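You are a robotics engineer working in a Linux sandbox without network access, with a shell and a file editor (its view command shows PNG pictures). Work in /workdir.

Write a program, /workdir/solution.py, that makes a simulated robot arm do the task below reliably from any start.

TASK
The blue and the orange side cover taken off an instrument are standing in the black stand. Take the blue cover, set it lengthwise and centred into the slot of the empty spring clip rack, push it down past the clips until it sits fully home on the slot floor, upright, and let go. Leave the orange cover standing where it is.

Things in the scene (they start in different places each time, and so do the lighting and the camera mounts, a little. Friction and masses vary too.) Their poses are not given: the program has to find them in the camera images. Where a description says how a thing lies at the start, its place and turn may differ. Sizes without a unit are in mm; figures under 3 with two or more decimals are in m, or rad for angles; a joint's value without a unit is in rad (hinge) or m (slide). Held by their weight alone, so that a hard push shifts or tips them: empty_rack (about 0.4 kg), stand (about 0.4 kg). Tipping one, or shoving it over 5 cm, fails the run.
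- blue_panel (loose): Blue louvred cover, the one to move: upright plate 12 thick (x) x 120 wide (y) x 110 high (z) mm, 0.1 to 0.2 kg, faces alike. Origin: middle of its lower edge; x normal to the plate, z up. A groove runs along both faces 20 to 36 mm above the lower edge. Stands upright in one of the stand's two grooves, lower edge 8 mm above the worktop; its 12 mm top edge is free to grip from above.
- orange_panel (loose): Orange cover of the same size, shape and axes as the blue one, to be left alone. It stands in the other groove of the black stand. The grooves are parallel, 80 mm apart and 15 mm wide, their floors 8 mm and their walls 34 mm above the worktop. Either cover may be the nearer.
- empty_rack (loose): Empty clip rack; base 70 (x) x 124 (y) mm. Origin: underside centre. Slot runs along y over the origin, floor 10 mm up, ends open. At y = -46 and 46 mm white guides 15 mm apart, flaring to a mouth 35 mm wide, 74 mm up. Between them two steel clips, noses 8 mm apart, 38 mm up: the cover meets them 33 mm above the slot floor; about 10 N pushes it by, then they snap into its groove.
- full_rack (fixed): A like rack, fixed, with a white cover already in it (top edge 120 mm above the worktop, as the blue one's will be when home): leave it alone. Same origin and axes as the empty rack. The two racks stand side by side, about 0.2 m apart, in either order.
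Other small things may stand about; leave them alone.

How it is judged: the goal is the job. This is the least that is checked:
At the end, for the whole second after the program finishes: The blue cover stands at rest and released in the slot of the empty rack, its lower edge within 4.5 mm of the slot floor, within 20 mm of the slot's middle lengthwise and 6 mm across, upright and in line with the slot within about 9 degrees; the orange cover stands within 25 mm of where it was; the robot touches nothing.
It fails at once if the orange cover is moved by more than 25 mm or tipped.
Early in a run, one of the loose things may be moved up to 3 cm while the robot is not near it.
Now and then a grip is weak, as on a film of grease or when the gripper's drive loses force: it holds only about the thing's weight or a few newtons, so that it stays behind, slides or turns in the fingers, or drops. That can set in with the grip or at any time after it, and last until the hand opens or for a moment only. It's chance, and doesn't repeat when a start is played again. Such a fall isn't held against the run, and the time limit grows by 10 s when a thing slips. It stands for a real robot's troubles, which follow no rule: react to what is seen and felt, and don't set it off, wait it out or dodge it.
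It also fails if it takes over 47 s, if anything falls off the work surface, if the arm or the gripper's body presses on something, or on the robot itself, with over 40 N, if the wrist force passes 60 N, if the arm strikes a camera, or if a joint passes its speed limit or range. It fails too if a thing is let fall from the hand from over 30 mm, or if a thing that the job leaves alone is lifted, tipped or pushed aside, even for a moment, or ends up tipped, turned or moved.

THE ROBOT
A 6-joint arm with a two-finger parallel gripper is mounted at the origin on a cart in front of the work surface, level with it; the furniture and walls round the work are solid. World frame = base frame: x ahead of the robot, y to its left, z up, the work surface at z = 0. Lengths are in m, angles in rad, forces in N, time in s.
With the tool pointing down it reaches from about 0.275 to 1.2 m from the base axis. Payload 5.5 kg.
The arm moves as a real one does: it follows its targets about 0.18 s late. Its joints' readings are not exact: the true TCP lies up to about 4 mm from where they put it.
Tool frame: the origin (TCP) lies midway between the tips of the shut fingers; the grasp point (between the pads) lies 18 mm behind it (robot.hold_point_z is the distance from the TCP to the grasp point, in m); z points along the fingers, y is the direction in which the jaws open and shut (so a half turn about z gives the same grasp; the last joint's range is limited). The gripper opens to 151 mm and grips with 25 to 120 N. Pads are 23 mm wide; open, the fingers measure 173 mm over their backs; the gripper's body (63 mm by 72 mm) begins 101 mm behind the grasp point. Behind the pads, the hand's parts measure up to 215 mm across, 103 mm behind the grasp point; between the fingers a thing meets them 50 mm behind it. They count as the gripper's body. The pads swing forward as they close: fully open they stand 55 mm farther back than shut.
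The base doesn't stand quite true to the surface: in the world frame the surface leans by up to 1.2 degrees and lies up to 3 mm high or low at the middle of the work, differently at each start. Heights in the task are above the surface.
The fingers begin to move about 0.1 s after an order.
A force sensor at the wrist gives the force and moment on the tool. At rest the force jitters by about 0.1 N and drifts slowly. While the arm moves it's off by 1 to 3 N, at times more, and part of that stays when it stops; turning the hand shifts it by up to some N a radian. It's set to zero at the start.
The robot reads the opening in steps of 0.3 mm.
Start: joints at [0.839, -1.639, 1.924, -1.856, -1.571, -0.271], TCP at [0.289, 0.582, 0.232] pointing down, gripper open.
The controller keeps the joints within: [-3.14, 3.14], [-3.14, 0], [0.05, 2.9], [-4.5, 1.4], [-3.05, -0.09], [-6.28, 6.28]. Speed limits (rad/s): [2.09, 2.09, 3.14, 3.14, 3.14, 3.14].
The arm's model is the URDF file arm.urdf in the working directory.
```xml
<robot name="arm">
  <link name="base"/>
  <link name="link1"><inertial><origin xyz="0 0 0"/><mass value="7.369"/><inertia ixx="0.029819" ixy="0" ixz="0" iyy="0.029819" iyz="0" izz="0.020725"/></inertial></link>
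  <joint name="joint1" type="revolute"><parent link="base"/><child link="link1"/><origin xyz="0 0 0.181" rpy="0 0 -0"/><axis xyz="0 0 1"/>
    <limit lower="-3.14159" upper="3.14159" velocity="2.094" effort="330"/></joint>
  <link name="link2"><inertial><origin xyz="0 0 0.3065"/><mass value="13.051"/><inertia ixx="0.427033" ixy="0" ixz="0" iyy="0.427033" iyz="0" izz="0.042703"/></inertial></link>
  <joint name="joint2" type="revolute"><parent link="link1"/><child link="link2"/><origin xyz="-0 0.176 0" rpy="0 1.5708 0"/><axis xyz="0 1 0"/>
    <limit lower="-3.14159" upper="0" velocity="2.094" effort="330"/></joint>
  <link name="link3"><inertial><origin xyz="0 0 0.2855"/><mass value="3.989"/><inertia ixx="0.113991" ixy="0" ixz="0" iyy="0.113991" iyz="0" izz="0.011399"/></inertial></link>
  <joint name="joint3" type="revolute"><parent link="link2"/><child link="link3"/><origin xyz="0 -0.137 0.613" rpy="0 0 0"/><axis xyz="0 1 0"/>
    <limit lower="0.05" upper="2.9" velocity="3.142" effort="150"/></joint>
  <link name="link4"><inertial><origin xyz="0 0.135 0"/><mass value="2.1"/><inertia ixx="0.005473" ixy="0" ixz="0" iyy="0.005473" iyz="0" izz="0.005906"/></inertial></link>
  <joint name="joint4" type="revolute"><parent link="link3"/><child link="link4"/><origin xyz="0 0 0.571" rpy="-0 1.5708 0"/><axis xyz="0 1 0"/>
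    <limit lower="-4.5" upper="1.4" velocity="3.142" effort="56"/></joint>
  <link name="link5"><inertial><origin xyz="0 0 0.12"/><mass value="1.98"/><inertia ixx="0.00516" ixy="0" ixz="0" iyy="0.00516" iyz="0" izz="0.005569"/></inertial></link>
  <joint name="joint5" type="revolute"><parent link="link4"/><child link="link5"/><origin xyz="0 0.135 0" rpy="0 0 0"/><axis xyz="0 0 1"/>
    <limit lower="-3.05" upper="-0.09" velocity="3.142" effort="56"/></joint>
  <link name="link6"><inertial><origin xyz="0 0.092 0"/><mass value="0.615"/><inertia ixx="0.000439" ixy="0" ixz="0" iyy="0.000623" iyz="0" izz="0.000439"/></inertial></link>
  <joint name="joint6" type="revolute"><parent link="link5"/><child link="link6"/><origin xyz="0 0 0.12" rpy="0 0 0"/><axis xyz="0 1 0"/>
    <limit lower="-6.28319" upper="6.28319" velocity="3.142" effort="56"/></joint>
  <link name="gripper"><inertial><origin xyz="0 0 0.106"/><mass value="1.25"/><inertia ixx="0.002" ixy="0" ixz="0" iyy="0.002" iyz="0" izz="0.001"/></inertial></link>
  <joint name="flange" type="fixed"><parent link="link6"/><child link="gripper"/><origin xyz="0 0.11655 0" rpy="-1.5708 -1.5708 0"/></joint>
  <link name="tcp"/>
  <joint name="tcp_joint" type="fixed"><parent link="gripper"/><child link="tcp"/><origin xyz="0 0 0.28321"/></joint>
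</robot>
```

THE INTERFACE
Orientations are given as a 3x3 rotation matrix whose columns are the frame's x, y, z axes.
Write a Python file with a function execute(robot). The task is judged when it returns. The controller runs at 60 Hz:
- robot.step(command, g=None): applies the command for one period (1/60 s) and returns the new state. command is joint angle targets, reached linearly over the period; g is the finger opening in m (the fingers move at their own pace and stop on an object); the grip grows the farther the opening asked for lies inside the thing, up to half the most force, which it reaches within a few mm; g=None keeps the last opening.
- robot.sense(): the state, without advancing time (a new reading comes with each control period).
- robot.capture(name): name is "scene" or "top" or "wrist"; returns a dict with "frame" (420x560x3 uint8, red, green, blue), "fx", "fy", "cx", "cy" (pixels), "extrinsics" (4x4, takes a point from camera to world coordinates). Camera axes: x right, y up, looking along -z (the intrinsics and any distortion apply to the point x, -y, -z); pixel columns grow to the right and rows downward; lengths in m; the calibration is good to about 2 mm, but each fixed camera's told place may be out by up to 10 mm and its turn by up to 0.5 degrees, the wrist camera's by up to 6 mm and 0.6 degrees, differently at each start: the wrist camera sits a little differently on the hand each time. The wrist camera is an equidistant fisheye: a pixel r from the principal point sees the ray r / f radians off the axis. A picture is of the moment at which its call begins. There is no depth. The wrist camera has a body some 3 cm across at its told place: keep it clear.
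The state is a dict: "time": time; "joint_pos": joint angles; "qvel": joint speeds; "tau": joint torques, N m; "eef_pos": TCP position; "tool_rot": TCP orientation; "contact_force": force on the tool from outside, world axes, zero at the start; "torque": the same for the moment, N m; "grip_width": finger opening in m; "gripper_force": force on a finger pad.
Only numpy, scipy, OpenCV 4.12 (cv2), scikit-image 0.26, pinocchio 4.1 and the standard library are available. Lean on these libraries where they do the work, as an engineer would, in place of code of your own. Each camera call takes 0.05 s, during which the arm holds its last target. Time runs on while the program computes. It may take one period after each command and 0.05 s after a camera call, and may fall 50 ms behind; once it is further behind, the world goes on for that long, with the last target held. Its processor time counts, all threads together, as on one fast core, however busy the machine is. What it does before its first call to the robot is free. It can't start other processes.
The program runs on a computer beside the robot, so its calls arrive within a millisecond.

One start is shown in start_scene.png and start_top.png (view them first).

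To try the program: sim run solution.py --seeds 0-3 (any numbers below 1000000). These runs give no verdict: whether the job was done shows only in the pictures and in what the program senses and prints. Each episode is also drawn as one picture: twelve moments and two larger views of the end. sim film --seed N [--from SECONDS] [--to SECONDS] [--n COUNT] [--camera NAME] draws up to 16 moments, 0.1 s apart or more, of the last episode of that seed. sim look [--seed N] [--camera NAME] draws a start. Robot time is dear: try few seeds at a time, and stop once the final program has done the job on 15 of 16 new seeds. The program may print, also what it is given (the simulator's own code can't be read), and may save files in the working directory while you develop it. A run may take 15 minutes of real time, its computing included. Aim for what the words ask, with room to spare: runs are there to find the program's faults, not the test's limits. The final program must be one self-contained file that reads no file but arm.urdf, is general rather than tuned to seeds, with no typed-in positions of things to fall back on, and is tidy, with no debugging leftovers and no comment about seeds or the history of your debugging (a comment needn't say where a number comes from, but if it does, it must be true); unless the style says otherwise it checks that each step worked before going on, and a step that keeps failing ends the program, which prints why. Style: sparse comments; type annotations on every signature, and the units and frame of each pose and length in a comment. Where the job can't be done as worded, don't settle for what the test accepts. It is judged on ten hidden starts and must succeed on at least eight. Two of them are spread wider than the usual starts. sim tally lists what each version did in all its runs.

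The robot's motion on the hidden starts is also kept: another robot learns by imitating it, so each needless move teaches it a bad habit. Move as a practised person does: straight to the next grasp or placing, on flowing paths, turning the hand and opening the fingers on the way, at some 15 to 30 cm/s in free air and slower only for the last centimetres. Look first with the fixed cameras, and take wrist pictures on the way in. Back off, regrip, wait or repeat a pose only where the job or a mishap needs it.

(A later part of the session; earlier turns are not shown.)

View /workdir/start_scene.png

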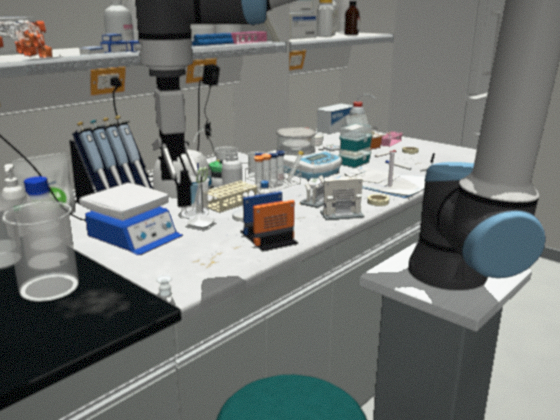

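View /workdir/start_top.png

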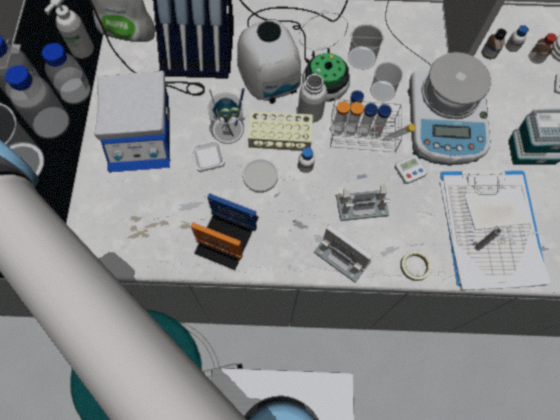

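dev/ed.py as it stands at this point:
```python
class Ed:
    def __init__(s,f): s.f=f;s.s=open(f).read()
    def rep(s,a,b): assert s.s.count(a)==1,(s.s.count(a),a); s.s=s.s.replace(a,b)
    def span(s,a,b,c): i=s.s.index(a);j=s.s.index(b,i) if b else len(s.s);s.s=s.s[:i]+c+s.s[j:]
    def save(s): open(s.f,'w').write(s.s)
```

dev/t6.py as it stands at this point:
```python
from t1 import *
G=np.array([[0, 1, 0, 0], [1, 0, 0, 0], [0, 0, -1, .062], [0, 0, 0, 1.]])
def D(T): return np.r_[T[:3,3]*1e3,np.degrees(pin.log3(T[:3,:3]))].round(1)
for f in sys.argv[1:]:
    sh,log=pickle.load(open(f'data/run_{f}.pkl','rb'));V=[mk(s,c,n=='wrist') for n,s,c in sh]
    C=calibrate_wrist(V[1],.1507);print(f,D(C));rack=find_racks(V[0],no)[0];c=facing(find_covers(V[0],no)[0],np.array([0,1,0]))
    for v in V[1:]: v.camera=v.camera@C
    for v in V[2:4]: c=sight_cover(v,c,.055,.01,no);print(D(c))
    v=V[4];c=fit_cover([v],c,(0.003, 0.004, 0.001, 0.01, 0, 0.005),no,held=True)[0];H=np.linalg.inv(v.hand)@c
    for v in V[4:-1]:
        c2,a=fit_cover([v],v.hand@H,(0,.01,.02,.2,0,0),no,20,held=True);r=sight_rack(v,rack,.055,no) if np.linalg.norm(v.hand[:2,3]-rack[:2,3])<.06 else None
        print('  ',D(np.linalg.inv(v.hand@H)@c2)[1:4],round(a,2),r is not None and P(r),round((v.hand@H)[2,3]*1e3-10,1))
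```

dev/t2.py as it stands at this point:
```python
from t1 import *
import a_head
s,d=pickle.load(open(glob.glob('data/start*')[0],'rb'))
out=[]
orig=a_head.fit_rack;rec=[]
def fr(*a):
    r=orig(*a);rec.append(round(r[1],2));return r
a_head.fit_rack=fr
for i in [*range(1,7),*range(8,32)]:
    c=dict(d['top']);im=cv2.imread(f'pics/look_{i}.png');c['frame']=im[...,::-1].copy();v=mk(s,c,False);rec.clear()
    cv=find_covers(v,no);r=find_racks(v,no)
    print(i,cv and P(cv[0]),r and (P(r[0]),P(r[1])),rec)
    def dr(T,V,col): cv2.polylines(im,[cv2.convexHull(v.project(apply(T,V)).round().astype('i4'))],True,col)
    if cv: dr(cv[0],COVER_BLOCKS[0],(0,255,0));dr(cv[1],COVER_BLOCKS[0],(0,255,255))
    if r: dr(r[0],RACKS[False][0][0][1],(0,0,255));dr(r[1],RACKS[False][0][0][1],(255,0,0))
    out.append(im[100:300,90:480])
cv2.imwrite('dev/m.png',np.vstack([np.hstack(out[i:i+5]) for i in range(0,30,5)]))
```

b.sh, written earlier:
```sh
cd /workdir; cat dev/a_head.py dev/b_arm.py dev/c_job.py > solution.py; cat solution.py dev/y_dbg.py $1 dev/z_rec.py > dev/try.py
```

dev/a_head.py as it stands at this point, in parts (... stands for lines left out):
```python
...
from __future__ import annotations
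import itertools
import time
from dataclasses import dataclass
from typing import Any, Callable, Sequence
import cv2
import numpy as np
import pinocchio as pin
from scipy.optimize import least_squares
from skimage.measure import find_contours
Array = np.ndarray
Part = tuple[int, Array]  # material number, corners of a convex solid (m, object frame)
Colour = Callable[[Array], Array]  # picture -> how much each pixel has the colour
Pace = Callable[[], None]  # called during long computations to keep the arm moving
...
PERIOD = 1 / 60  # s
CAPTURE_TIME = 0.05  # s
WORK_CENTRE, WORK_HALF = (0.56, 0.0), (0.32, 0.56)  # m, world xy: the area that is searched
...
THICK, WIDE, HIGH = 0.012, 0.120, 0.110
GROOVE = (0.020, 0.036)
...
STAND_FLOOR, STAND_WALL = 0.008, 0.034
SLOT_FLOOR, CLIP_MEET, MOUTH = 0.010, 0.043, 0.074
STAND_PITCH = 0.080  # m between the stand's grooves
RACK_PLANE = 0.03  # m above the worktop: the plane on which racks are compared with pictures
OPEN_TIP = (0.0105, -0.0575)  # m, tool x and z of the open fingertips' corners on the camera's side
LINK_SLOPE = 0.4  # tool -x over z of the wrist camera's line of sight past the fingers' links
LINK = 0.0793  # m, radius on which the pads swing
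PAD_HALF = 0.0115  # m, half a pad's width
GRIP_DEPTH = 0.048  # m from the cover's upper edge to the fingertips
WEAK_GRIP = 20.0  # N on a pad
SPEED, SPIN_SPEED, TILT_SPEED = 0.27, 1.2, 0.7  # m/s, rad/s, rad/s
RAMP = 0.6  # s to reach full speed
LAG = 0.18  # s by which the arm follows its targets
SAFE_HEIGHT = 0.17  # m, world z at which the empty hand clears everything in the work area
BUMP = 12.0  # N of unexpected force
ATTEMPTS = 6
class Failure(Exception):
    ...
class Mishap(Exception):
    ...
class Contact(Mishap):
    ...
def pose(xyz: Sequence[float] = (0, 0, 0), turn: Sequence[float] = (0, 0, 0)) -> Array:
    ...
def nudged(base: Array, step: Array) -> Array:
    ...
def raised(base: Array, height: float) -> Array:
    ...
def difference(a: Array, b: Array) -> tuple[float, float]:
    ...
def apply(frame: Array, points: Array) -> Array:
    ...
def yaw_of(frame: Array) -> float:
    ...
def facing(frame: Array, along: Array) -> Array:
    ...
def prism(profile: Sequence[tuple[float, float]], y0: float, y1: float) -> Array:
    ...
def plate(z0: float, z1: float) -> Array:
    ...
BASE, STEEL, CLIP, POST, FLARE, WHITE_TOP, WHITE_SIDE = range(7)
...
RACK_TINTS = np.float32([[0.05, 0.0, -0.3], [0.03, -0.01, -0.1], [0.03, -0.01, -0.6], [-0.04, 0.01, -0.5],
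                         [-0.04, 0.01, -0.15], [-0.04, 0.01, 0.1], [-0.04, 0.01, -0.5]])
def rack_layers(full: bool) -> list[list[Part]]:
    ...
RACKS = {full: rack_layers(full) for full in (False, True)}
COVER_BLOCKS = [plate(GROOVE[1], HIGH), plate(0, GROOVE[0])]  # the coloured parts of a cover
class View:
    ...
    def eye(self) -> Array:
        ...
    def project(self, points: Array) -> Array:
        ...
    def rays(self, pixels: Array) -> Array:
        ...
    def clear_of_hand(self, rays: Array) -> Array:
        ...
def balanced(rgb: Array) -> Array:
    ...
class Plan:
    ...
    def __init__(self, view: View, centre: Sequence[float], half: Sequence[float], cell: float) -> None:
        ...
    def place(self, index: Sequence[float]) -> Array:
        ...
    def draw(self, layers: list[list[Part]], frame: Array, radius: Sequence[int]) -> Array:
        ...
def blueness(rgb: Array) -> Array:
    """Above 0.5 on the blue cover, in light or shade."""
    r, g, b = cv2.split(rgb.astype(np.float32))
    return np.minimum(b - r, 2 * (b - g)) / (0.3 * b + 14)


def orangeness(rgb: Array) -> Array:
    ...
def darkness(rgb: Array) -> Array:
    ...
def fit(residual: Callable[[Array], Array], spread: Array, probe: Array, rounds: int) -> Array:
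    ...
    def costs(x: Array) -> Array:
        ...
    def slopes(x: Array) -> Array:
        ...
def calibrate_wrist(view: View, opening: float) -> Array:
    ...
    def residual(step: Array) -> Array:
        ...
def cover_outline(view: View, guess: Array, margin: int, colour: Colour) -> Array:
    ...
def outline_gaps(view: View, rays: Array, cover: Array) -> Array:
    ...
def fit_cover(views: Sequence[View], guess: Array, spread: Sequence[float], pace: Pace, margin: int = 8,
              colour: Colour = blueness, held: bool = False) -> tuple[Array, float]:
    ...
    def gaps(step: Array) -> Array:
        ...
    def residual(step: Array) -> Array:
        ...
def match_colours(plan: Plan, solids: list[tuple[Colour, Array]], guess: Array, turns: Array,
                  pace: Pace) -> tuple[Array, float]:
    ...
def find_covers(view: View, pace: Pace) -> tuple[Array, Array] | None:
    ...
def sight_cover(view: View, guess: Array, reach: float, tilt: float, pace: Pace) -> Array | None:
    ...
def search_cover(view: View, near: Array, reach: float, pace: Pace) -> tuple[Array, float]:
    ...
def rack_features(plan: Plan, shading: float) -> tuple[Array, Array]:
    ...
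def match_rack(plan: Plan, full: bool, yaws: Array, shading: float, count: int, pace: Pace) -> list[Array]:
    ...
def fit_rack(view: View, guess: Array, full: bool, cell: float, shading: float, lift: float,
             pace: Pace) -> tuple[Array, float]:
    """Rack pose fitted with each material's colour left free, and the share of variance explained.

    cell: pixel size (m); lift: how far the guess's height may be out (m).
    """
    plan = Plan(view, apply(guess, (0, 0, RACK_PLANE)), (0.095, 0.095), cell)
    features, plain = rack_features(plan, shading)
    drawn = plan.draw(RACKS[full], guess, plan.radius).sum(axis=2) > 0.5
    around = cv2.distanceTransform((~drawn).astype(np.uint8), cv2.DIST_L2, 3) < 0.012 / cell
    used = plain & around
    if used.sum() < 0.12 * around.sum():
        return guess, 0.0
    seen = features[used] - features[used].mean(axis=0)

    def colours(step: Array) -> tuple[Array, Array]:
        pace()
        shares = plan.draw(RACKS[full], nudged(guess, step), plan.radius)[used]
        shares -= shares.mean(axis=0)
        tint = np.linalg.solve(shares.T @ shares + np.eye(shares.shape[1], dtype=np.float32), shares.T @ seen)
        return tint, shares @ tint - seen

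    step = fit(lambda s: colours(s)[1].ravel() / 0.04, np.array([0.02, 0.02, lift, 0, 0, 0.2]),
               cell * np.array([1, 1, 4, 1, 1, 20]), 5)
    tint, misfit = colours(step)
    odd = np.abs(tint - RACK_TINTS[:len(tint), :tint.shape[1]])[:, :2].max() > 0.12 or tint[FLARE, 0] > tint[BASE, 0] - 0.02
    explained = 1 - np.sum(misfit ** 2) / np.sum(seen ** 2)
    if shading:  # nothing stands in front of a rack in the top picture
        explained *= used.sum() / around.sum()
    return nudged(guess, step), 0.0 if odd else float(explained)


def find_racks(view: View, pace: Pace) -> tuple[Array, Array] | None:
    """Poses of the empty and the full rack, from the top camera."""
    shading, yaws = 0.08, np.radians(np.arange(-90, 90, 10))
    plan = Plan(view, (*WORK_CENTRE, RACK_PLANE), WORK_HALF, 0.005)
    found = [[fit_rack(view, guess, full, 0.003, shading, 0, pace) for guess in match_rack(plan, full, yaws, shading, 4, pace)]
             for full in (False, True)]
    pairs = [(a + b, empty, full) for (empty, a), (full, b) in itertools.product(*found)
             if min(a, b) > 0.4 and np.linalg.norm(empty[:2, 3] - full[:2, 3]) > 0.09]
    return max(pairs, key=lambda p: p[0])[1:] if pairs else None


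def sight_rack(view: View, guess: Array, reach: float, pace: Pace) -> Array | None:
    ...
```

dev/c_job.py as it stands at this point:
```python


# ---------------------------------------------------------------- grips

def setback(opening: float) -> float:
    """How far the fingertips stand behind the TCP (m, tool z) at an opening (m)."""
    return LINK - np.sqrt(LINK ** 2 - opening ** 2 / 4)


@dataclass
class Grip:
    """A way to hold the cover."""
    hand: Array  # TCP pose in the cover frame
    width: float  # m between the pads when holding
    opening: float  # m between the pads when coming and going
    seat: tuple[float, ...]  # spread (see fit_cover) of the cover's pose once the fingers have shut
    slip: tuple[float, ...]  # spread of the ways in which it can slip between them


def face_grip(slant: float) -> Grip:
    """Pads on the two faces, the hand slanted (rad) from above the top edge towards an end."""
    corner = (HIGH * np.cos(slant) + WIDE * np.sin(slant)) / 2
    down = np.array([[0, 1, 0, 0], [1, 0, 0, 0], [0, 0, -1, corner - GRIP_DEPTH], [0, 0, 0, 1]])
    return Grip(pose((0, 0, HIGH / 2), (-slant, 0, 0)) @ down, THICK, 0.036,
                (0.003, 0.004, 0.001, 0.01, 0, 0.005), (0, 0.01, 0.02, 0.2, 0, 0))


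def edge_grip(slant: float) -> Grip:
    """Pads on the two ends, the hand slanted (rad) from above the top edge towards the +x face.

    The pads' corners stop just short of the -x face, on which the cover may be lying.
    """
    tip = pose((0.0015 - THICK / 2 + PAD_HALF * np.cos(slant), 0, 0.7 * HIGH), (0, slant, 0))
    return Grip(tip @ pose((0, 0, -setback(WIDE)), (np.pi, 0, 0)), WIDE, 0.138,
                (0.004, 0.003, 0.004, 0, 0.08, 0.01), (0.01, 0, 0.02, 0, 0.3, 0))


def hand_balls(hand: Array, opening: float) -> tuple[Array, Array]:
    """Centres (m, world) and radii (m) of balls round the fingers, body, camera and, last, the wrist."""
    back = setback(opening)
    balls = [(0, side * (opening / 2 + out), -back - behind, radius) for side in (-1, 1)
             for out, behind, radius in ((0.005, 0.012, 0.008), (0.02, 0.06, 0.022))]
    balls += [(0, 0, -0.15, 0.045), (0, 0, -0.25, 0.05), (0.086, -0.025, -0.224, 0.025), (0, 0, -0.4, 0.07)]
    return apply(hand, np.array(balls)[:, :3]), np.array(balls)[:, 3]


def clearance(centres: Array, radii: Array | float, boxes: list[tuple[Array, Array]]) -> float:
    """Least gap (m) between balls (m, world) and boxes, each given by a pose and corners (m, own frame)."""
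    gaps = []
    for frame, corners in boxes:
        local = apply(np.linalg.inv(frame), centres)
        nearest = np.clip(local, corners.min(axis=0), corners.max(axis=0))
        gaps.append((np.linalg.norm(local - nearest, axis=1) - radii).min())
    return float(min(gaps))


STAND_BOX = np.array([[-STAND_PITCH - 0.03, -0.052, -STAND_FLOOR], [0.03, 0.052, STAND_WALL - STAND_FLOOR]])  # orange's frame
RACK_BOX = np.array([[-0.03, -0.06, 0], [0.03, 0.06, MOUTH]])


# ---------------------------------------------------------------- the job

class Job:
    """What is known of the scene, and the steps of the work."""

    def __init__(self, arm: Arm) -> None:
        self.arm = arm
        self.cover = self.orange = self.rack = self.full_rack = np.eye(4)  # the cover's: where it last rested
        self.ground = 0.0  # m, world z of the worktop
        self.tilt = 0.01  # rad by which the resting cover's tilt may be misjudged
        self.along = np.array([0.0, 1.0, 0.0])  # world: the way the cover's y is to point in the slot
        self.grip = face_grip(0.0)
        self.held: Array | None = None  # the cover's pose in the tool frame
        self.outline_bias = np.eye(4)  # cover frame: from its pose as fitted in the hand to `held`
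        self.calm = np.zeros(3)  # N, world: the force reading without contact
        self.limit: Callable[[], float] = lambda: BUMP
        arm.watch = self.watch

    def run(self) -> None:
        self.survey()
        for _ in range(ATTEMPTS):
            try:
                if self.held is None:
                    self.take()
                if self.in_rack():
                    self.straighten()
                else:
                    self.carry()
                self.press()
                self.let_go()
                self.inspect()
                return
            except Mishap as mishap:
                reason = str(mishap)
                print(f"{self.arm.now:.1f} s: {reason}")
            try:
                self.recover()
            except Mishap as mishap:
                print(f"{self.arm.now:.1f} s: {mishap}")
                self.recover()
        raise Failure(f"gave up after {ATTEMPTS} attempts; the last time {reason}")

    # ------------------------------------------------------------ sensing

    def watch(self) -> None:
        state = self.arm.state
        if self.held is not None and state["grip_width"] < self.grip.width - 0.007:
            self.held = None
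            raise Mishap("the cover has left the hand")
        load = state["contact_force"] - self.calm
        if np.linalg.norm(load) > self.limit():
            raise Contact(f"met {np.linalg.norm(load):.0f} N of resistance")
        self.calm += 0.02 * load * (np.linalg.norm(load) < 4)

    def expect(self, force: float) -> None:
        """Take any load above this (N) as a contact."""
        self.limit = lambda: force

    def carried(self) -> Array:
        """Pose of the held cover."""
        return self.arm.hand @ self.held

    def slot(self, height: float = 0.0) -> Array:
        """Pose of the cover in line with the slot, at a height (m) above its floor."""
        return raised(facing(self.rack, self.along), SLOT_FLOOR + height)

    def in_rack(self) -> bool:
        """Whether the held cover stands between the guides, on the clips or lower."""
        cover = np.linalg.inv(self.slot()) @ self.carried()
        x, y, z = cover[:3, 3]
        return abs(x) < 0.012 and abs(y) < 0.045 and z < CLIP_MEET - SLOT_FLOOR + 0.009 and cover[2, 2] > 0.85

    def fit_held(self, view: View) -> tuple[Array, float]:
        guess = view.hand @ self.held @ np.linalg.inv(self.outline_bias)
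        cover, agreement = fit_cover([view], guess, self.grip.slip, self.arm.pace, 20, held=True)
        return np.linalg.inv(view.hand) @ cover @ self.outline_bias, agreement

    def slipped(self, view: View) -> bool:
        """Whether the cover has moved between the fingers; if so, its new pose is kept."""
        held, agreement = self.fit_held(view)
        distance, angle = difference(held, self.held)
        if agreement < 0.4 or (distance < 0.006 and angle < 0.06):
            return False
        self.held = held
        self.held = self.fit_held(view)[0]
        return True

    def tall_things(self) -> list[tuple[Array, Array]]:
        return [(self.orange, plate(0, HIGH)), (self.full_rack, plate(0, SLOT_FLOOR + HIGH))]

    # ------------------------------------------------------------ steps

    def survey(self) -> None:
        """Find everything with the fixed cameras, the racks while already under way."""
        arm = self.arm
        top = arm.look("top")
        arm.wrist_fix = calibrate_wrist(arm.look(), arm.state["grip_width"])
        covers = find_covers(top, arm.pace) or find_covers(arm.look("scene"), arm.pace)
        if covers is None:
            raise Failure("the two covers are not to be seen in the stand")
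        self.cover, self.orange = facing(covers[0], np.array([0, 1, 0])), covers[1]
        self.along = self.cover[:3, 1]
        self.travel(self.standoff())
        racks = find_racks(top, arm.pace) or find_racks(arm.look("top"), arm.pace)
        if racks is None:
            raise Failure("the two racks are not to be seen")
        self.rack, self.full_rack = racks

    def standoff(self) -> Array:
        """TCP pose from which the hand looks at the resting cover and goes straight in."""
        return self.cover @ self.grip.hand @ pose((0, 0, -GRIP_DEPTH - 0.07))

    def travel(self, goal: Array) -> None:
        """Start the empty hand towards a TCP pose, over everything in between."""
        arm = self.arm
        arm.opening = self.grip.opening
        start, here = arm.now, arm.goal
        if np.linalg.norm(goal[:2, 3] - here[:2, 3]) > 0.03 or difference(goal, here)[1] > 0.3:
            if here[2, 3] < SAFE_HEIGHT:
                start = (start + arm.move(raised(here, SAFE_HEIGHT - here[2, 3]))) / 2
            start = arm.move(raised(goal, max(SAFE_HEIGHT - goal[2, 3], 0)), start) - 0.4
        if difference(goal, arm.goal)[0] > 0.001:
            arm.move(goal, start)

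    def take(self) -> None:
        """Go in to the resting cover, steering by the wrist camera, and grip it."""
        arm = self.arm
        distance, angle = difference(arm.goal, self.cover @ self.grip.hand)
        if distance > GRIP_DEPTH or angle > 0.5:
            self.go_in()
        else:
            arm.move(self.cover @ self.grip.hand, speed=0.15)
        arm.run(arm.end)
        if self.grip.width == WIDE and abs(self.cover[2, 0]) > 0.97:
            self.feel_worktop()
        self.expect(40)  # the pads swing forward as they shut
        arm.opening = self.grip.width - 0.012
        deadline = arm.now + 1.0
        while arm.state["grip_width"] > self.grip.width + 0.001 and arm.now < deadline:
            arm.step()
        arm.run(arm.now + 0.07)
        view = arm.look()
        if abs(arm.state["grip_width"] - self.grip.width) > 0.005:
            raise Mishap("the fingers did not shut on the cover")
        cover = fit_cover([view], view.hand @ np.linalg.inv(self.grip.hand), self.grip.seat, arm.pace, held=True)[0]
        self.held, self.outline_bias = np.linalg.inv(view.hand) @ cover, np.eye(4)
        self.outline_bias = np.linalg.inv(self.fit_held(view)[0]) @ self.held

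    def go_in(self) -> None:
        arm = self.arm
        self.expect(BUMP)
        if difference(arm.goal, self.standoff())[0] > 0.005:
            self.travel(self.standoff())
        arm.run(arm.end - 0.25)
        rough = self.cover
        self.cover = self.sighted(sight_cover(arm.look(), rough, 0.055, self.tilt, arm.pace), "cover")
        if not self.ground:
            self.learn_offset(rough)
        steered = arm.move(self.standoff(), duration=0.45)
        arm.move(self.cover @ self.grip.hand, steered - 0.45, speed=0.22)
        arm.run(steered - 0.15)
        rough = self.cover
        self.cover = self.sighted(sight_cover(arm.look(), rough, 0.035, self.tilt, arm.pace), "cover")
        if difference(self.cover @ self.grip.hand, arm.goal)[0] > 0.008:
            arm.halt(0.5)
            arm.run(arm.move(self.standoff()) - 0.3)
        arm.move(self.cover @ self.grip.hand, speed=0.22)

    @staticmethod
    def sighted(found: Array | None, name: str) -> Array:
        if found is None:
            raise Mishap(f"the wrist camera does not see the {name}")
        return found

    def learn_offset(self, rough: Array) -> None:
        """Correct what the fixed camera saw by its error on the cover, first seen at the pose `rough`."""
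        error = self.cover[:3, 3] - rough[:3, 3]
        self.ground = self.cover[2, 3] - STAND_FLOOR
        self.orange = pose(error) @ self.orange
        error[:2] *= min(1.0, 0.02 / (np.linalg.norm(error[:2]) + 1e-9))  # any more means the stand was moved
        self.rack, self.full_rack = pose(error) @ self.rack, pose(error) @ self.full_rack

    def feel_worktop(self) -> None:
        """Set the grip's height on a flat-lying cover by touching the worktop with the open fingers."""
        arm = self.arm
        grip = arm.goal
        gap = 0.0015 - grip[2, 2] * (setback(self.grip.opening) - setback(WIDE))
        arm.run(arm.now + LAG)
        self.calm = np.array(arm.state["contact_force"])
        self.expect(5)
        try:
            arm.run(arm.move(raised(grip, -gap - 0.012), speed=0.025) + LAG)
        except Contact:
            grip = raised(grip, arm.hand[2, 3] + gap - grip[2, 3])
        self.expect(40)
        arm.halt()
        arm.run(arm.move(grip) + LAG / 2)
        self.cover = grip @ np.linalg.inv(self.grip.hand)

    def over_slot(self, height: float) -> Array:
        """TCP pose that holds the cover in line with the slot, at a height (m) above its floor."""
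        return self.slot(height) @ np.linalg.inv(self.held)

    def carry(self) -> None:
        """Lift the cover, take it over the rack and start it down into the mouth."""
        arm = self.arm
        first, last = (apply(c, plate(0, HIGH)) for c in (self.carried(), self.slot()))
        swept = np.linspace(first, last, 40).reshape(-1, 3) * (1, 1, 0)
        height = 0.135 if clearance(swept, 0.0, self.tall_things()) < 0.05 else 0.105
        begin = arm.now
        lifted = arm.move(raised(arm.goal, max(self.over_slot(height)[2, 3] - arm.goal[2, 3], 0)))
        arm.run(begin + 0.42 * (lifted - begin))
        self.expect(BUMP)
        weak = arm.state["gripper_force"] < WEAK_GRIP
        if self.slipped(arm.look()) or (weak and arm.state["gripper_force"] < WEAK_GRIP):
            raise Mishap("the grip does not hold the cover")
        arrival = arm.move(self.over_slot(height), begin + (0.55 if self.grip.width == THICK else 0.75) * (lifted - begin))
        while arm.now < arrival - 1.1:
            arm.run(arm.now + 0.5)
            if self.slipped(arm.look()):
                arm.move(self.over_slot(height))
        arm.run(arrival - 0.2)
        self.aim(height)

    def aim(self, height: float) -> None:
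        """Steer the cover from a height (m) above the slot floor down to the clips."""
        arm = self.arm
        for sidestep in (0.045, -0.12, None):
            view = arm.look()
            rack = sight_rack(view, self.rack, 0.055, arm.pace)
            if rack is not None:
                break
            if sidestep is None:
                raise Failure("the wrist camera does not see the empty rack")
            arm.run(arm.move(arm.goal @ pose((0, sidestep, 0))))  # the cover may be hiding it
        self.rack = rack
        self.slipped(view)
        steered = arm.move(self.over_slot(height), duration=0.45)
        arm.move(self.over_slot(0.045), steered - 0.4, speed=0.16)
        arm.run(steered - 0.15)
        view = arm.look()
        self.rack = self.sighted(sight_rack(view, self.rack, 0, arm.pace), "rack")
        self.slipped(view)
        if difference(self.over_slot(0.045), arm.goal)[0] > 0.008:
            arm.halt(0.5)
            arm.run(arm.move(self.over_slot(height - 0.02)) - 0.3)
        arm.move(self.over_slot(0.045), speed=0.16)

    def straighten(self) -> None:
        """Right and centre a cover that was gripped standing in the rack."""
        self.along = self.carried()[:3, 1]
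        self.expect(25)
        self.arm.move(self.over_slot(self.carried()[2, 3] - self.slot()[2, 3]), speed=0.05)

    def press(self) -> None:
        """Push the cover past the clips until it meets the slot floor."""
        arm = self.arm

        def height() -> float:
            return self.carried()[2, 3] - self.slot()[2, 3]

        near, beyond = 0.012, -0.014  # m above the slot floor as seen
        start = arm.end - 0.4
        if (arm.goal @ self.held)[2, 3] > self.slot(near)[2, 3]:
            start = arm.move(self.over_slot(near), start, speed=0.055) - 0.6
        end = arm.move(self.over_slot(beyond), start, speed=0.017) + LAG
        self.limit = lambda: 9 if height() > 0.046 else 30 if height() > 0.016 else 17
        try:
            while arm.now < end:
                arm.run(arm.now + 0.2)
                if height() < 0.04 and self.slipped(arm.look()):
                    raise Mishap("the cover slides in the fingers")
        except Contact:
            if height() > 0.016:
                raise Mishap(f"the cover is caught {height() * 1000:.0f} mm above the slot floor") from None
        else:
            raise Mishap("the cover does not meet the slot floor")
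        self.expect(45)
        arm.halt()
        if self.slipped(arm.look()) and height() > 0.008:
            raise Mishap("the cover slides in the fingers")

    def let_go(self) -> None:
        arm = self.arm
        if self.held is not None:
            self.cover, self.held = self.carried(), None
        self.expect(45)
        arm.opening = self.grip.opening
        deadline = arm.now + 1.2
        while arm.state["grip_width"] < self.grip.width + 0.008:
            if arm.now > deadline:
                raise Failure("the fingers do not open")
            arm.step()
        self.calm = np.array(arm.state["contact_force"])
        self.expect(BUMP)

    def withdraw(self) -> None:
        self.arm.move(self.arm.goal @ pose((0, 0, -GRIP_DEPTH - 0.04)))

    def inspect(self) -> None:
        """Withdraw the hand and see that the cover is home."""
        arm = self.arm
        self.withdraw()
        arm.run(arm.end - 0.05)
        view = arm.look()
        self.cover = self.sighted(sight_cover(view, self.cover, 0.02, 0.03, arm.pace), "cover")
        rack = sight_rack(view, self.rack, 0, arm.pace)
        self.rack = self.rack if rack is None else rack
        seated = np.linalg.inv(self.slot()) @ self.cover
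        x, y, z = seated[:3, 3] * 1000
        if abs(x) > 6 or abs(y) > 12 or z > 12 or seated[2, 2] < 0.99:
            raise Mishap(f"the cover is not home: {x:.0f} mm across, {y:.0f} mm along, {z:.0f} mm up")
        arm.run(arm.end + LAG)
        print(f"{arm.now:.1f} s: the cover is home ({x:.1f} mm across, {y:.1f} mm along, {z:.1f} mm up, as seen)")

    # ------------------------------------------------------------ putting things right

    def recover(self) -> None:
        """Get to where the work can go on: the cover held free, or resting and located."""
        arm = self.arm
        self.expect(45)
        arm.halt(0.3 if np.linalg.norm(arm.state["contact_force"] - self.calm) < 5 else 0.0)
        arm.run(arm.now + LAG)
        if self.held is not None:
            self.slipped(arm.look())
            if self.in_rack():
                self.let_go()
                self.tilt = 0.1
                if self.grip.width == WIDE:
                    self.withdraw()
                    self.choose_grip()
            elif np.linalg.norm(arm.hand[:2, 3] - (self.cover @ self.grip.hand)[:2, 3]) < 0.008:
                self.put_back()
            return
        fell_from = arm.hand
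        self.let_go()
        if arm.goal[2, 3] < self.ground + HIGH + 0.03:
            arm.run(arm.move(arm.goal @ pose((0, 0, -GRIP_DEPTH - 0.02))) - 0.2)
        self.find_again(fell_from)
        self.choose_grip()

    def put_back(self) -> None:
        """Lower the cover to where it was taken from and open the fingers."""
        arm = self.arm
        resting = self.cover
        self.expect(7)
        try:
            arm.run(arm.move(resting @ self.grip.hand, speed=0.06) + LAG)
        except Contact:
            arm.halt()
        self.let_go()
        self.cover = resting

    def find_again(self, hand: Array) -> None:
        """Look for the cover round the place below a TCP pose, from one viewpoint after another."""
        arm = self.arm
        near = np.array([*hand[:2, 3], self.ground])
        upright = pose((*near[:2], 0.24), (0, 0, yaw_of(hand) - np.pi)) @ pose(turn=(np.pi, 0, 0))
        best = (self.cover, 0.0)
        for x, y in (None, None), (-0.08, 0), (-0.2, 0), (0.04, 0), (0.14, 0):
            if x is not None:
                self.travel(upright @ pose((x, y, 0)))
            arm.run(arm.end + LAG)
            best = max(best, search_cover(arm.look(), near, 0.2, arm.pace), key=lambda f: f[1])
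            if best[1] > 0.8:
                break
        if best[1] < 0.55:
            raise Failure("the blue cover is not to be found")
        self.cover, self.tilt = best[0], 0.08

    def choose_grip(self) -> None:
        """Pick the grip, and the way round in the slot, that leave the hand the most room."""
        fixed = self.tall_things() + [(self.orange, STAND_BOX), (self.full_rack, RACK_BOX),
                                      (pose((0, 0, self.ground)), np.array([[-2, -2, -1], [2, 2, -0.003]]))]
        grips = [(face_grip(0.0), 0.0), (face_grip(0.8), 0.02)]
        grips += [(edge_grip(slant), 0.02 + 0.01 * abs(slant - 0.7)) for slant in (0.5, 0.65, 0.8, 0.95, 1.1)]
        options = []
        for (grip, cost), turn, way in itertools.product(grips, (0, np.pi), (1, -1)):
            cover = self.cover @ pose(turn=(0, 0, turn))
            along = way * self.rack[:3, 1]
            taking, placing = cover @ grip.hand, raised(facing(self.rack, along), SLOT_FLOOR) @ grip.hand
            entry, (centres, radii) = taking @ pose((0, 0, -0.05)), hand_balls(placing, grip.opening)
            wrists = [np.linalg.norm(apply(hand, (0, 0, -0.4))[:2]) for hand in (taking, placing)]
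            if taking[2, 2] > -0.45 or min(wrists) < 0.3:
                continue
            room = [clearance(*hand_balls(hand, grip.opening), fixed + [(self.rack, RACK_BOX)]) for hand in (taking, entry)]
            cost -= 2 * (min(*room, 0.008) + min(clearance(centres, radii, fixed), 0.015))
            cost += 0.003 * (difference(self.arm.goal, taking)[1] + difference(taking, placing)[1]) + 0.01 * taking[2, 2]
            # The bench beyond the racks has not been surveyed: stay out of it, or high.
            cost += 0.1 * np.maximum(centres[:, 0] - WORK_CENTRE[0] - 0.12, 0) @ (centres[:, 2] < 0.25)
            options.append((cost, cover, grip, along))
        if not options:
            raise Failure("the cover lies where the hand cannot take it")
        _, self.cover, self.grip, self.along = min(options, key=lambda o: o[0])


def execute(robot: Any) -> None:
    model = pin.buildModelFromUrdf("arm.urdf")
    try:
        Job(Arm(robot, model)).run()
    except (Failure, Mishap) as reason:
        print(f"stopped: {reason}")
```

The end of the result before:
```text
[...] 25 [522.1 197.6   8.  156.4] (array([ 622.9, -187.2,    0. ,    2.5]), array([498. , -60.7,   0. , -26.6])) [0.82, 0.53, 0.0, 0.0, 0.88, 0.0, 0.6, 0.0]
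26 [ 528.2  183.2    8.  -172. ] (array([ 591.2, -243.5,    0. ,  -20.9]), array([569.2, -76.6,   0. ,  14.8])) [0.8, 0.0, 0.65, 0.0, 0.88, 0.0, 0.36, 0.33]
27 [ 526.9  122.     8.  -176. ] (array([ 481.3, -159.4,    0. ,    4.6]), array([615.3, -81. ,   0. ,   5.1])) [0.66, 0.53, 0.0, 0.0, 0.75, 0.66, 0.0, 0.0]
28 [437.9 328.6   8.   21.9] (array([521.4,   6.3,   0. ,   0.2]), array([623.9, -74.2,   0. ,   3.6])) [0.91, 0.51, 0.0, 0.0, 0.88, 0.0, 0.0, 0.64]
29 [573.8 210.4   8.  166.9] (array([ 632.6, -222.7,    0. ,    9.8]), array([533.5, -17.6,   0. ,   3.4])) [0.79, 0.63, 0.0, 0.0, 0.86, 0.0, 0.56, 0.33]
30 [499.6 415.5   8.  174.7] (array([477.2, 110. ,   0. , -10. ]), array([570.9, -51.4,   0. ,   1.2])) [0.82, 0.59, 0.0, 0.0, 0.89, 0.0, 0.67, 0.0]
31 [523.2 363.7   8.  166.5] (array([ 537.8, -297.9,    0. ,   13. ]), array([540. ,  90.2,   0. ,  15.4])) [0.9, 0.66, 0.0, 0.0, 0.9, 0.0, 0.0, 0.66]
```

```bash
cd /workdir; python3 - <<'E'
import sys;sys.path.insert(0,'dev')
from ed import Ed
e=Ed('dev/a_head.py')
e.span("    odd = np.abs(tint","def find_racks",'''    if np.abs(tint - RACK_TINTS[:len(tint), :tint.shape[1]])[:, :2].max() > 0.12:
        return guess, 0.0
    explained = 1 - np.sum(misfit ** 2) / np.sum(seen ** 2)
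    explained *= np.interp(tint[BASE, 0] - tint[FLARE, 0], (0, 0.025), (0.6, 1))  # the guides are the yellower
    if shading:  # nothing stands in front of a rack in the top picture
        explained *= used.sum() / around.sum()
    return nudged(guess, step), float(explained)


''')
e.rep("(0.3 * b + 14)","(13 + 0.14 * b + 0.0012 * b ** 2)")
e.save()
e=Ed('dev/c_job.py')
e.span("        first, last = (apply","        begin = arm.now","")
i=e.s.index("    def carry(");j=e.s.index("    def straighten")
b=e.s[i:j].replace("self.aim(height)","self.aim()").replace("def aim(self, height: float)","def aim(self)").replace("from a height (m) above the slot floor down","from above the rack down").replace("(height","(CARRY_HEIGHT")
e.s=e.s[:i]+b+e.s[j:]
e.rep("distance < 0.006 and angle < 0.06","distance < 0.008 and angle < 0.06")
e.rep("agreement < 0.4 or","agreement < 0.3 or")
e.span("    def tall_things","    # ------","")
e.rep('''self.tall_things() + [(self.orange, STAND_BOX), (self.full_rack, RACK_BOX),
                                      (pose''','''[(self.orange, plate(0, HIGH)), (self.orange, STAND_BOX),
                 (self.full_rack, plate(0, SLOT_FLOOR + HIGH)), (self.full_rack, RACK_BOX),
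                 (pose''')
e.save()
e=Ed('dev/a_head.py');e.rep("BUMP = ","CARRY_HEIGHT = 0.135  # m of the carried cover's lower edge above the slot floor; clears the other covers\nBUMP = ");e.save()
E
export OMP_NUM_THREADS=1 OPENBLAS_NUM_THREADS=1; python3 dev/t6.py 2226846 2226911; python3 dev/t2.py | cut -c1-190 | sed -n '1,8p;21,27p'
cat > dev/mkhook.sh <<'E'
# delay after first grip, forced opening, duration
cat > /workdir/dev/hook.py <<F

_H={}
def _hook(r,q,g):
    if g is None: return q,g
    t=r.st['time']
    if g<0.005 and 't0' not in _H: _H['t0']=t
    if 't0' in _H and 'done' not in _H and t-_H['t0']>=$1:
        if g>0.03 or t-_H['t0']>$1+$3: _H['done']=1
        else: return q,$2
    return q,g
F
sh /workdir/dev/b.sh dev/hook.py
E
sh dev/mkhook.sh 0 0.01215 99; sim run dev/try.py --seeds 5;  sh dev/mkhook.sh 4.3 0.0119 99; sim run dev/try.py --seeds 6; sh dev/mkhook.sh 1.7 0.016 0.4; sim run dev/try.py --seeds 7
```

```text
2226846 [ 3.   1.1 -5.3  0.  -0.   0.4]
[508.7 384.4   3.1  -0.4   1.4  31.3]
[508.7 383.7   0.9  -0.4   1.8  31.5]
   [ 0.1 -3.6  0.4] 0.65 False -9.7
   [ 0.6 -4.6  0.8] 0.63 False 11.2
   [ 0.2 -7.6  0.6] 0.38 False 119.4
   [-1.2 -8.   0.4] 0.38 False 129.6
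   [-1.1 -5.9  0.1] 0.39 [492.9  48.5  -6.  -13.8] 129.4
   [-0.2 -5.5  0.7] 0.39 [492.6  48.2  -3.2 -14. ] 125.8
   [-0.  -5.8  0.9] 0.39 [492.7  48.2  -7.6 -14.3] 22.2
   [ 0.  -6.5  0.9] 0.38 [492.5  48.4  -7.7 -14.5] 8.4
   [ 0.1 -7.3  0.9] 0.47 [492.6  48.3  -8.5 -14.3] -1.9
   [-0.5 -7.1  0.5] 0.47 [492.7  48.3  -8.6 -14.3] -7.3
   [-1.3 -4.8 -0.1] 0.58 [492.4  48.1  -9.6 -14.2] -7.9
2226911 [ 0.3 -3.1  3.7 -0.1 -0.1 -0.2]
[552.5 175.3   5.5  -0.1   0.8 -14.9]
[551.1 175.6   3.9  -0.1   1.4 -15. ]
   [-0.2  0.4 -0.3] 0.62 False -5.8
   [-0.2  0.1 -0.3] 0.62 False 15.3
   [ 0.4 -3.5  0.7] 0.61 False 124.2
   [-0.3 -2.6  0.2] 0.55 False 132.5
   [-0.3 -2.7  0.2] 0.61 False 132.6
   [-0.2 -2.1  0.1] 0.62 [ 645.9 -273.5   -2.2   19.4] 132.6
   [-0.  -3.   0.4] 0.62 [ 645.6 -272.6   -0.4   19.5] 130.9
   [ 0.2 -2.1  0.5] 0.62 [ 644.2 -272.3   -1.7   20.3] 28.7
   [ 0.2 -2.   0.4] 0.58 [ 643.7 -272.4    0.6   19.6] 15.6
   [ 0.1 -2.4  0.3] 0.47 [ 643.7 -272.3    0.    19.7] 7.6
   [ 0.  -2.8  0.3] 0.56 [ 643.8 -272.4   -1.    19.6] 2.4
   [ 0.1 -2.5  0.2] 0.54 [ 644.3 -272.4   -2.7   20. ] -2.1
   [ 0.1 -1.8  0.3] 0.55 [ 644.2 -272.3   -3.2   20. ] -3.0
1 [482.1 202.1   8.  175.4] (array([ 441.5, -171.3,    0. ,   14.1]), array([544.7, -32.6,   0. ,  -3.9])) [0.86, 0.55, 0.38, 0.13, 0.88, 0.0, 0.36, 0.37]
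2 [ 532.5  414.9    8.  -147.3] (array([507.2,  80.4,   0. , -12.5]), array([694.2, -82.2,   0. ,  25.4])) [0.89, 0.62, 0.2, 0.22, 0.86, 0.0, 0.24, 0.18]
3 [578.9 213.1   8.  159.8] (array([ 590.5, -260.9,    0. ,   20. ]), array([610.2, -27.1,   0. ,  -8.1])) [0.79, 0.51, 0.18, 0.19, 0.83, 0.0, 0.0, 0.66]
4 [ 539.1  187.5    8.  -174.9] (array([623.6, -64.4,   0. ,  -9.5]), array([ 614.7, -233.5,    0. ,  -14.8])) [0.9, 0.22, 0.21, 0.23, 0.88, 0.0, 0.63, 0.0]
5 [545.9 199.2   8.  165.9] (array([ 637.8, -240.9,    0. ,   21.1]), array([574.8, -67.7,   0. ,  13. ])) [0.82, 0.55, 0.35, 0.06, 0.89, 0.29, 0.0, 0.52]
6 [444.5 210.3   8.   -7.9] (array([550.4, -50.3,   0. ,  -2.1]), array([ 547. , -257.4,    0. ,    3.3])) [0.69, 0.24, 0.37, 0.13, 0.31, 0.63, 0.53, 0.39]
8 [518.9 380.7   8.   -9.6] (array([ 537.4, -108.3,    0. ,  -21. ]), array([561.5, 134.4,   0. ,   2.7])) [0.86, 0.6, 0.15, 0.19, 0.9, 0.25, 0.16, 0.59]
9 [534.6 262.9   8.  149.5] (array([ 671.5, -250.2,    0. ,   24.9]), array([457.1, -19.8,   0. , -30.8])) [0.84, 0.61, 0.17, 0.17, 0.9, 0.0, 0.46, 0.18]
22 [407.3 210.5   8.    9.3] (array([ 588.1, -191.2,    0. ,   16.5]), array([506.9, -40.7,   0. ,   8.1])) [0.66, 0.4, 0.29, 0.25, 0.75, 0.0, 0.38, 0.26]
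23 [463.9 297.3   8.  -29.8] (array([519.8,  48. ,   0. , -12.2]), array([ 400.5, -165.9,    0. ,  -14.5])) [0.83, 0.3, 0.11, 0.29, 0.86, 0.32, 0.65, 0.24]
24 [484.  229.9   8.    2.2] (array([438.9, -77.1,   0. ,  -4.6]), array([ 532.4, -206.8,    0. ,   -8.2])) [0.8, 0.52, 0.27, 0.18, 0.83, 0.3, 0.0, 0.26]
25 [521.4 196.4   8.  156.4] (array([ 622.9, -187.2,    0. ,    2.5]), array([498. , -60.7,   0. , -26.6])) [0.82, 0.53, 0.17, 0.17, 0.88, 0.0, 0.6, 0.0]
26 [ 528.6  183.8    8.  -171.9] (array([ 591.2, -243.5,    0. ,  -20.9]), array([569.2, -76.6,   0. ,  14.8])) [0.8, 0.0, 0.62, 0.2, 0.88, 0.2, 0.36, 0.33]
27 [ 528.5  124.1    8.  -172.9] (array([ 481.3, -159.4,    0. ,    4.6]), array([615.3, -81. ,   0. ,   5.1])) [0.66, 0.53, 0.14, 0.21, 0.75, 0.66, 0.0, 0.24]
28 [438.3 328.9   8.   21.9] (array([521.4,   6.3,   0. ,   0.2]), array([623.9, -74.2,   0. ,   3.6])) [0.91, 0.51, 0.22, 0.18, 0.88, 0.32, 0.23, 0.64]
seed 5: ran (16.02 s)
  peaks (forces smoothed over 0.04 s; joint_speed as a share of its limit): {'wrist_N': 27.4, 'joint_speed': 0.27}
  printed:
      [0.13] calibrate_wrist [-1.1 -5.4  0.7 -0.2  0.1  0.3]
      [0.25] find_covers [436.1 200.    8.    0.   -0.   -9.6]
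      [1.00] find_racks [array([534.9, -67.4,   0. ,   0. ,  -0. ,  -4.1]), array([ 524.1, -276.6,    0. ,    0. ,    0. ,    1.3])]
      [2.25] sight_cover [431.6 200.5   5.3   0.1   0.6  -8.6]
      [2.70] sight_cover [430.8 201.    5.3   0.2   0.8  -8.7]
      [3.85] held [-0.   0.1  0.7  0.1  0.  -0. ] 0.61 0 | lat [0.6 0.9]
      [4.38] held [  0.   -0.1 -18.5  -0.1  -0.   -0. ] 0.61 0 | lat [0.6 0.9]
      [4.40] held [-0.  0. -0.  0. -0.  0.] 0.61 0 | lat [0.6 0.9]
    4.4 s: the grip does not hold the cover
      [4.65] held [  0.   -0.6 -25.6  -0.2  -0.   -0. ] 0.6 0 | lat [0.6 0.9]
      [4.67] held [ 0.   0.  -0.1  0.  -0.  -0. ] 0.6 0 | lat [-0.   0.9]
      [6.15] let go at [-118.4  260.2  -45.5    0.2    0.8   -4.6]
      [7.02] held [ 0.   0.1  0.6  0.1 -0.   0. ] 0.62 61 | lat [0.7 0.9]
      [7.55] held [ 0.   0.1 -0.3  0.  -0.  -0. ] 0.62 60 | lat [0.7 0.9]
      [8.12] held [-0.   1.  -1.3  0.7  0.  -0. ] 0.62 60 | lat [0.7 0.9]
      [8.70] held [ 0.  -0.2 -0.8  0.6  0.  -0. ] 0.47 60 | lat [0.7 0.9]
      [9.53] sight_rack None
      [10.45] sight_rack [511.4 -56.   -7.3   0.   -0.   -3.7]
      [10.47] held [-0.  -0.  -2.3  0.5  0.   0. ] 0.61 60 | lat [0.7 0.9]
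      [11.27] sight_rack [512.7 -56.2  -8.9   0.   -0.   -4.6]
      [11.30] held [-0.  -0.2 -2.7  0.5  0.  -0. ] 0.61 60 | lat [0.7 0.9]
      [12.38] held [-0.   0.6 -3.4  1.  -0.   0. ] 0.61 60 | lat [0.7 0.9]
      [12.67] held [ 0.   0.6 -2.2  0.8  0.  -0. ] 0.63 60 | lat [0.7 0.9]
      [12.95] held [ 0.   0.4 -2.7  0.7  0.   0. ] 0.57 60 | lat [0.7 0.9]
      [13.22] held [ 0.   0.5 -2.5  0.7 -0.   0. ] 0.56 63 | lat [0.7 0.9]
      [13.30] held [-0.   1.2 -1.6  1.1 -0.  -0. ] 0.66 65 | lat [0.7 0.9]
      [13.30] let go at [ 1.3 -0.4  2.6 -0.  -0.1  0. ]
      [14.45] sight_cover [513.9 -56.    2.8   0.9  -0.4  -4.3]
      [14.53] sight_rack [512.6 -56.  -10.6   0.   -0.   -5.6]
    14.7 s: the cover is home (1.4 mm across, 0.0 mm along, 3.4 mm up, as seen)
    data/run_2228842.pkl
seed 5 drawn, picture: /workdir/pics/film_9_5.png
1 run
seed 6: ran (11.93 s)
  peaks (forces smoothed over 0.04 s; joint_speed as a share of its limit): {'wrist_N': 20.72, 'joint_speed': 0.28}
  printed:
      [0.13] calibrate_wrist [-0.   0.8 -0.1  0.   0.  -0. ]
      [0.23] find_covers [471.8 360.4   8.    0.   -0.   -5.9]
      [0.82] find_racks [array([ 518. , -131.5,    0. ,    0. ,   -0. ,  -17.8]), array([530.1, 115.9,   0. ,   0. ,   0. ,   6.2])]
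      [1.77] sight_cover [464.1 355.9  10.7   0.1   1.4  -4.1]
      [2.17] sight_cover [462.7 356.2  11.5   0.1   1.9  -4.2]
      [3.37] held [ 0.  -0.2  1.  -0.2 -0.   0. ] 0.42 61 | lat [1.  2.2]
      [3.90] held [-0.   0.   0.1 -0.  -0.   0. ] 0.42 59 | lat [1.  2.2]
      [4.47] held [-0.   1.  -1.1  0.7  0.   0. ] 0.61 59 | lat [1.  2.2]
      [5.05] held [ 0.  -0.4 -2.2  0.5 -0.  -0. ] 0.63 60 | lat [1.  2.2]
      [5.62] held [ 0.   0.3 -3.7  0.8  0.   0. ] 0.62 60 | lat [1.  2.2]
      [6.40] sight_rack [ 538.2 -130.5   -0.2    0.    -0.   -17.8]
      [6.42] held [ 0.   0.2 -2.5  0.5  0.  -0. ] 0.64 60 | lat [1.  2.2]
      [6.97] sight_rack [ 538.2 -130.1    1.4    0.    -0.   -17.5]
      [7.00] held [-0.   0.1 -4.3  0.6  0.   0. ] 0.6 60 | lat [1.  2.2]
      [8.08] held [-0.   0.5 -2.1  0.9  0.   0. ] 0.62 3 | lat [1.  2.2]
      [8.37] held [-0.   0.5 -1.5  0.9  0.   0. ] 0.64 3 | lat [1.  2.2]
      [8.65] held [ 0.   0.4 -2.2  0.8  0.  -0. ] 0.61 2 | lat [1.  2.2]
      [8.93] held [-0.   0.3 -2.8  0.7  0.  -0. ] 0.59 2 | lat [1.  2.2]
      [9.22] held [-0.  -0.   0.3  0.3 -0.   0. ] 0.59 11 | lat [1.  2.2]
      [9.22] let go at [ 1.3 -0.2 -1.3 -0.  -0.1  0. ]
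      [10.33] sight_cover [ 538.8 -130.7   11.5    0.2    0.2  -17.2]
      [10.45] sight_rack [ 537.  -129.9    0.8    0.    -0.   -17.5]
    10.6 s: the cover is home (1.9 mm across, -0.3 mm along, 0.7 mm up, as seen)
    data/run_2229303.pkl
seed 6 drawn, picture: /workdir/pics/film_10_6.png
1 run
seed 7: ran (34.2 s, 0.08 s of it while the program computed)
  peaks (forces smoothed over 0.04 s; joint_speed as a share of its limit): {'wrist_N': 25.13, 'joint_speed': 0.39}
  printed:
      [0.13] calibrate_wrist [ 1.7 -0.4 -1.8 -0.  -0.1 -0.1]
      [0.27] find_covers [528.5 228.3   8.    0.    0.  144.5]
      [1.03] find_racks [array([ 617.2, -286.1,    0. ,    0. ,    0. ,   20.2]), array([427.6, -43. ,   0. ,   0. ,  -0. , -36. ])]
      [2.35] sight_cover [521.5 224.2  10.1   0.2   0.1 -34.6]
      [2.77] sight_cover [520.5 225.3  10.    0.4   0.6 -34.7]
      [3.93] held [ 0.   0.1  0.9  0.1 -0.   0. ] 0.65 61 | lat [0.8 0.4]
      [4.47] held [ 0.   0.3 -0.4  0.2 -0.   0. ] 0.61 59 | lat [0.8 0.4]
      [5.05] held [ 0.   0.9 -5.3  1.1 -0.  -0. ] 0.6 60 | lat [0.8 0.4]
      [5.65] held [  0.   15.7 -49.4   2.4  -0.    0. ] 0.32 0 | lat [0.8 0.4]
      [5.67] held [-0.   3.5 -3.2  2.1 -0.   0. ] 0.28 0 | lat [16.6  0.4]
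    5.8 s: the cover has left the hand
      [7.83] search_cover (array([524.1,  89.7,   7.8,  19.6,  79.6, -16.4]), array([-0.987,  0.067,  0.145]), 0.94)
      grip 0.12 [-16.2   0.   57.9 165.8   0.  -70.1] tool z [-0.516  0.281 -0.809] place [ 0.673  0.247 -0.697]
      [10.73] sight_cover [525.3  92.    9.3 107.  -27.9 124.3]
      [11.15] sight_cover [525.1  92.    9.2 107.  -28.2 124.3]
      [13.98] held [ 0.1  0.   0.1 -0.   0.1 -0. ] 0.4 84 | lat [56.2  0.5]
      [14.63] held [-0.4 -0.   0.1  0.   0.3 -0. ] 0.38 89 | lat [56.2  0.5]
      [15.22] held [ 2.2 -0.   1.3  0.  -0.5  0. ] 0.39 89 | lat [56.2  0.5]
      [15.80] held [ 1.4 -0.   1.  -0.  -0.1  0. ] 0.39 89 | lat [56.2  0.5]
      [16.38] held [-1.4  0.  -0.5 -0.   0.4 -0. ] 0.38 89 | lat [56.2  0.5]
      [16.97] held [-1.1  0.  -0.6 -0.  -0.3 -0. ] 0.38 89 | lat [56.2  0.5]
      [17.55] held [-1.2 -0.  -0.1  0.   1.   0. ] 0.37 89 | lat [56.2  0.5]
      [18.58] sight_rack [ 602.4 -291.3   -6.9    0.     0.    19.9]
      [18.60] held [-1.7 -0.  -0.4 -0.   1.3  0. ] 0.35 89 | lat [56.2  0.5]
      [19.07] sight_rack [ 602.7 -291.1   -7.5    0.     0.    20.1]
      [19.08] held [-1.1 -0.  -0.2 -0.   0.7 -0. ] 0.34 89 | lat [56.2  0.5]
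      [20.17] held [-1.4 -0.  -0.3  0.   0.9 -0. ] 0.24 89 | lat [56.2  0.5]
      [20.45] held [-0.7  0.  -0.4 -0.  -0.2 -0. ] 0.27 89 | lat [56.2  0.5]
      [20.73] held [ 0.1  0.  -0.3 -0.  -1.3 -0. ] 0.23 89 | lat [56.2  0.5]
      [21.00] held [ 0.1 -0.  -0.  -0.  -1.4 -0. ] 0.15 89 | lat [56.2  0.5]
      [21.13] held [ 0.7 -0.   0.4  0.  -1.6  0. ] 0.18 90 | lat [56.2  0.5]
      [21.13] let go at [-0.9  0.7  2.5  0.1  0.1 -0. ]
      [22.27] sight_cover None
    22.3 s: the wrist camera does not see the cover
      [24.43] search_cover (array([ 620.5, -285.1,   37.6,   41.7,   14.5, -150.5]), array([-0.526, -0.066,  0.848]), 0.79)
      [27.43] search_cover (array([ 604. , -291.3,    4.5,    1. ,   -1.4,   20. ]), array([0.027, 0.013, 1.   ]), 0.87)
      grip 0.012 [  0.    0.   62.  127.3 127.3   0. ] tool z [ 0.021  0.022 -1.   ] place [ 0.  0. -1.]
      [29.25] sight_cover [ 598.4 -291.2    2.8    0.5    0.8 -159.9]
      [29.65] sight_cover [ 597.7 -291.5    2.7    0.3    0.8 -159.7]
      [30.83] held [ 0.  -0.1  0.2 -0.1 -0.  -0. ] 0.65 61 | lat [0.4 0.7]
      [31.10] held [ 0.  0.  0.  0. -0. -0.] 0.67 61 | lat [0.4 0.7]
      [31.37] held [-0.  -0.5 -0.1 -0.4  0.   0. ] 0.57 62 | lat [0.4 0.7]
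      [31.45] held [-0.  -0.8 -0.4 -0.5 -0.   0. ] 0.58 63 | lat [0.4 0.7]
      [31.45] let go at [0.4 1.1 0.9 0.  0.1 0. ]
      [32.57] sight_cover [ 601.1 -292.     2.8   -0.1    0.5 -159.8]
      [32.63] sight_rack [ 601.8 -290.6   -8.     0.     0.    19.9]
    32.8 s: the cover is home (1.1 mm across, 1.1 mm along, 0.8 mm up, as seen)
    data/run_2230288.pkl
seed 7 drawn, picture: /workdir/pics/film_11_7.png
1 run
```

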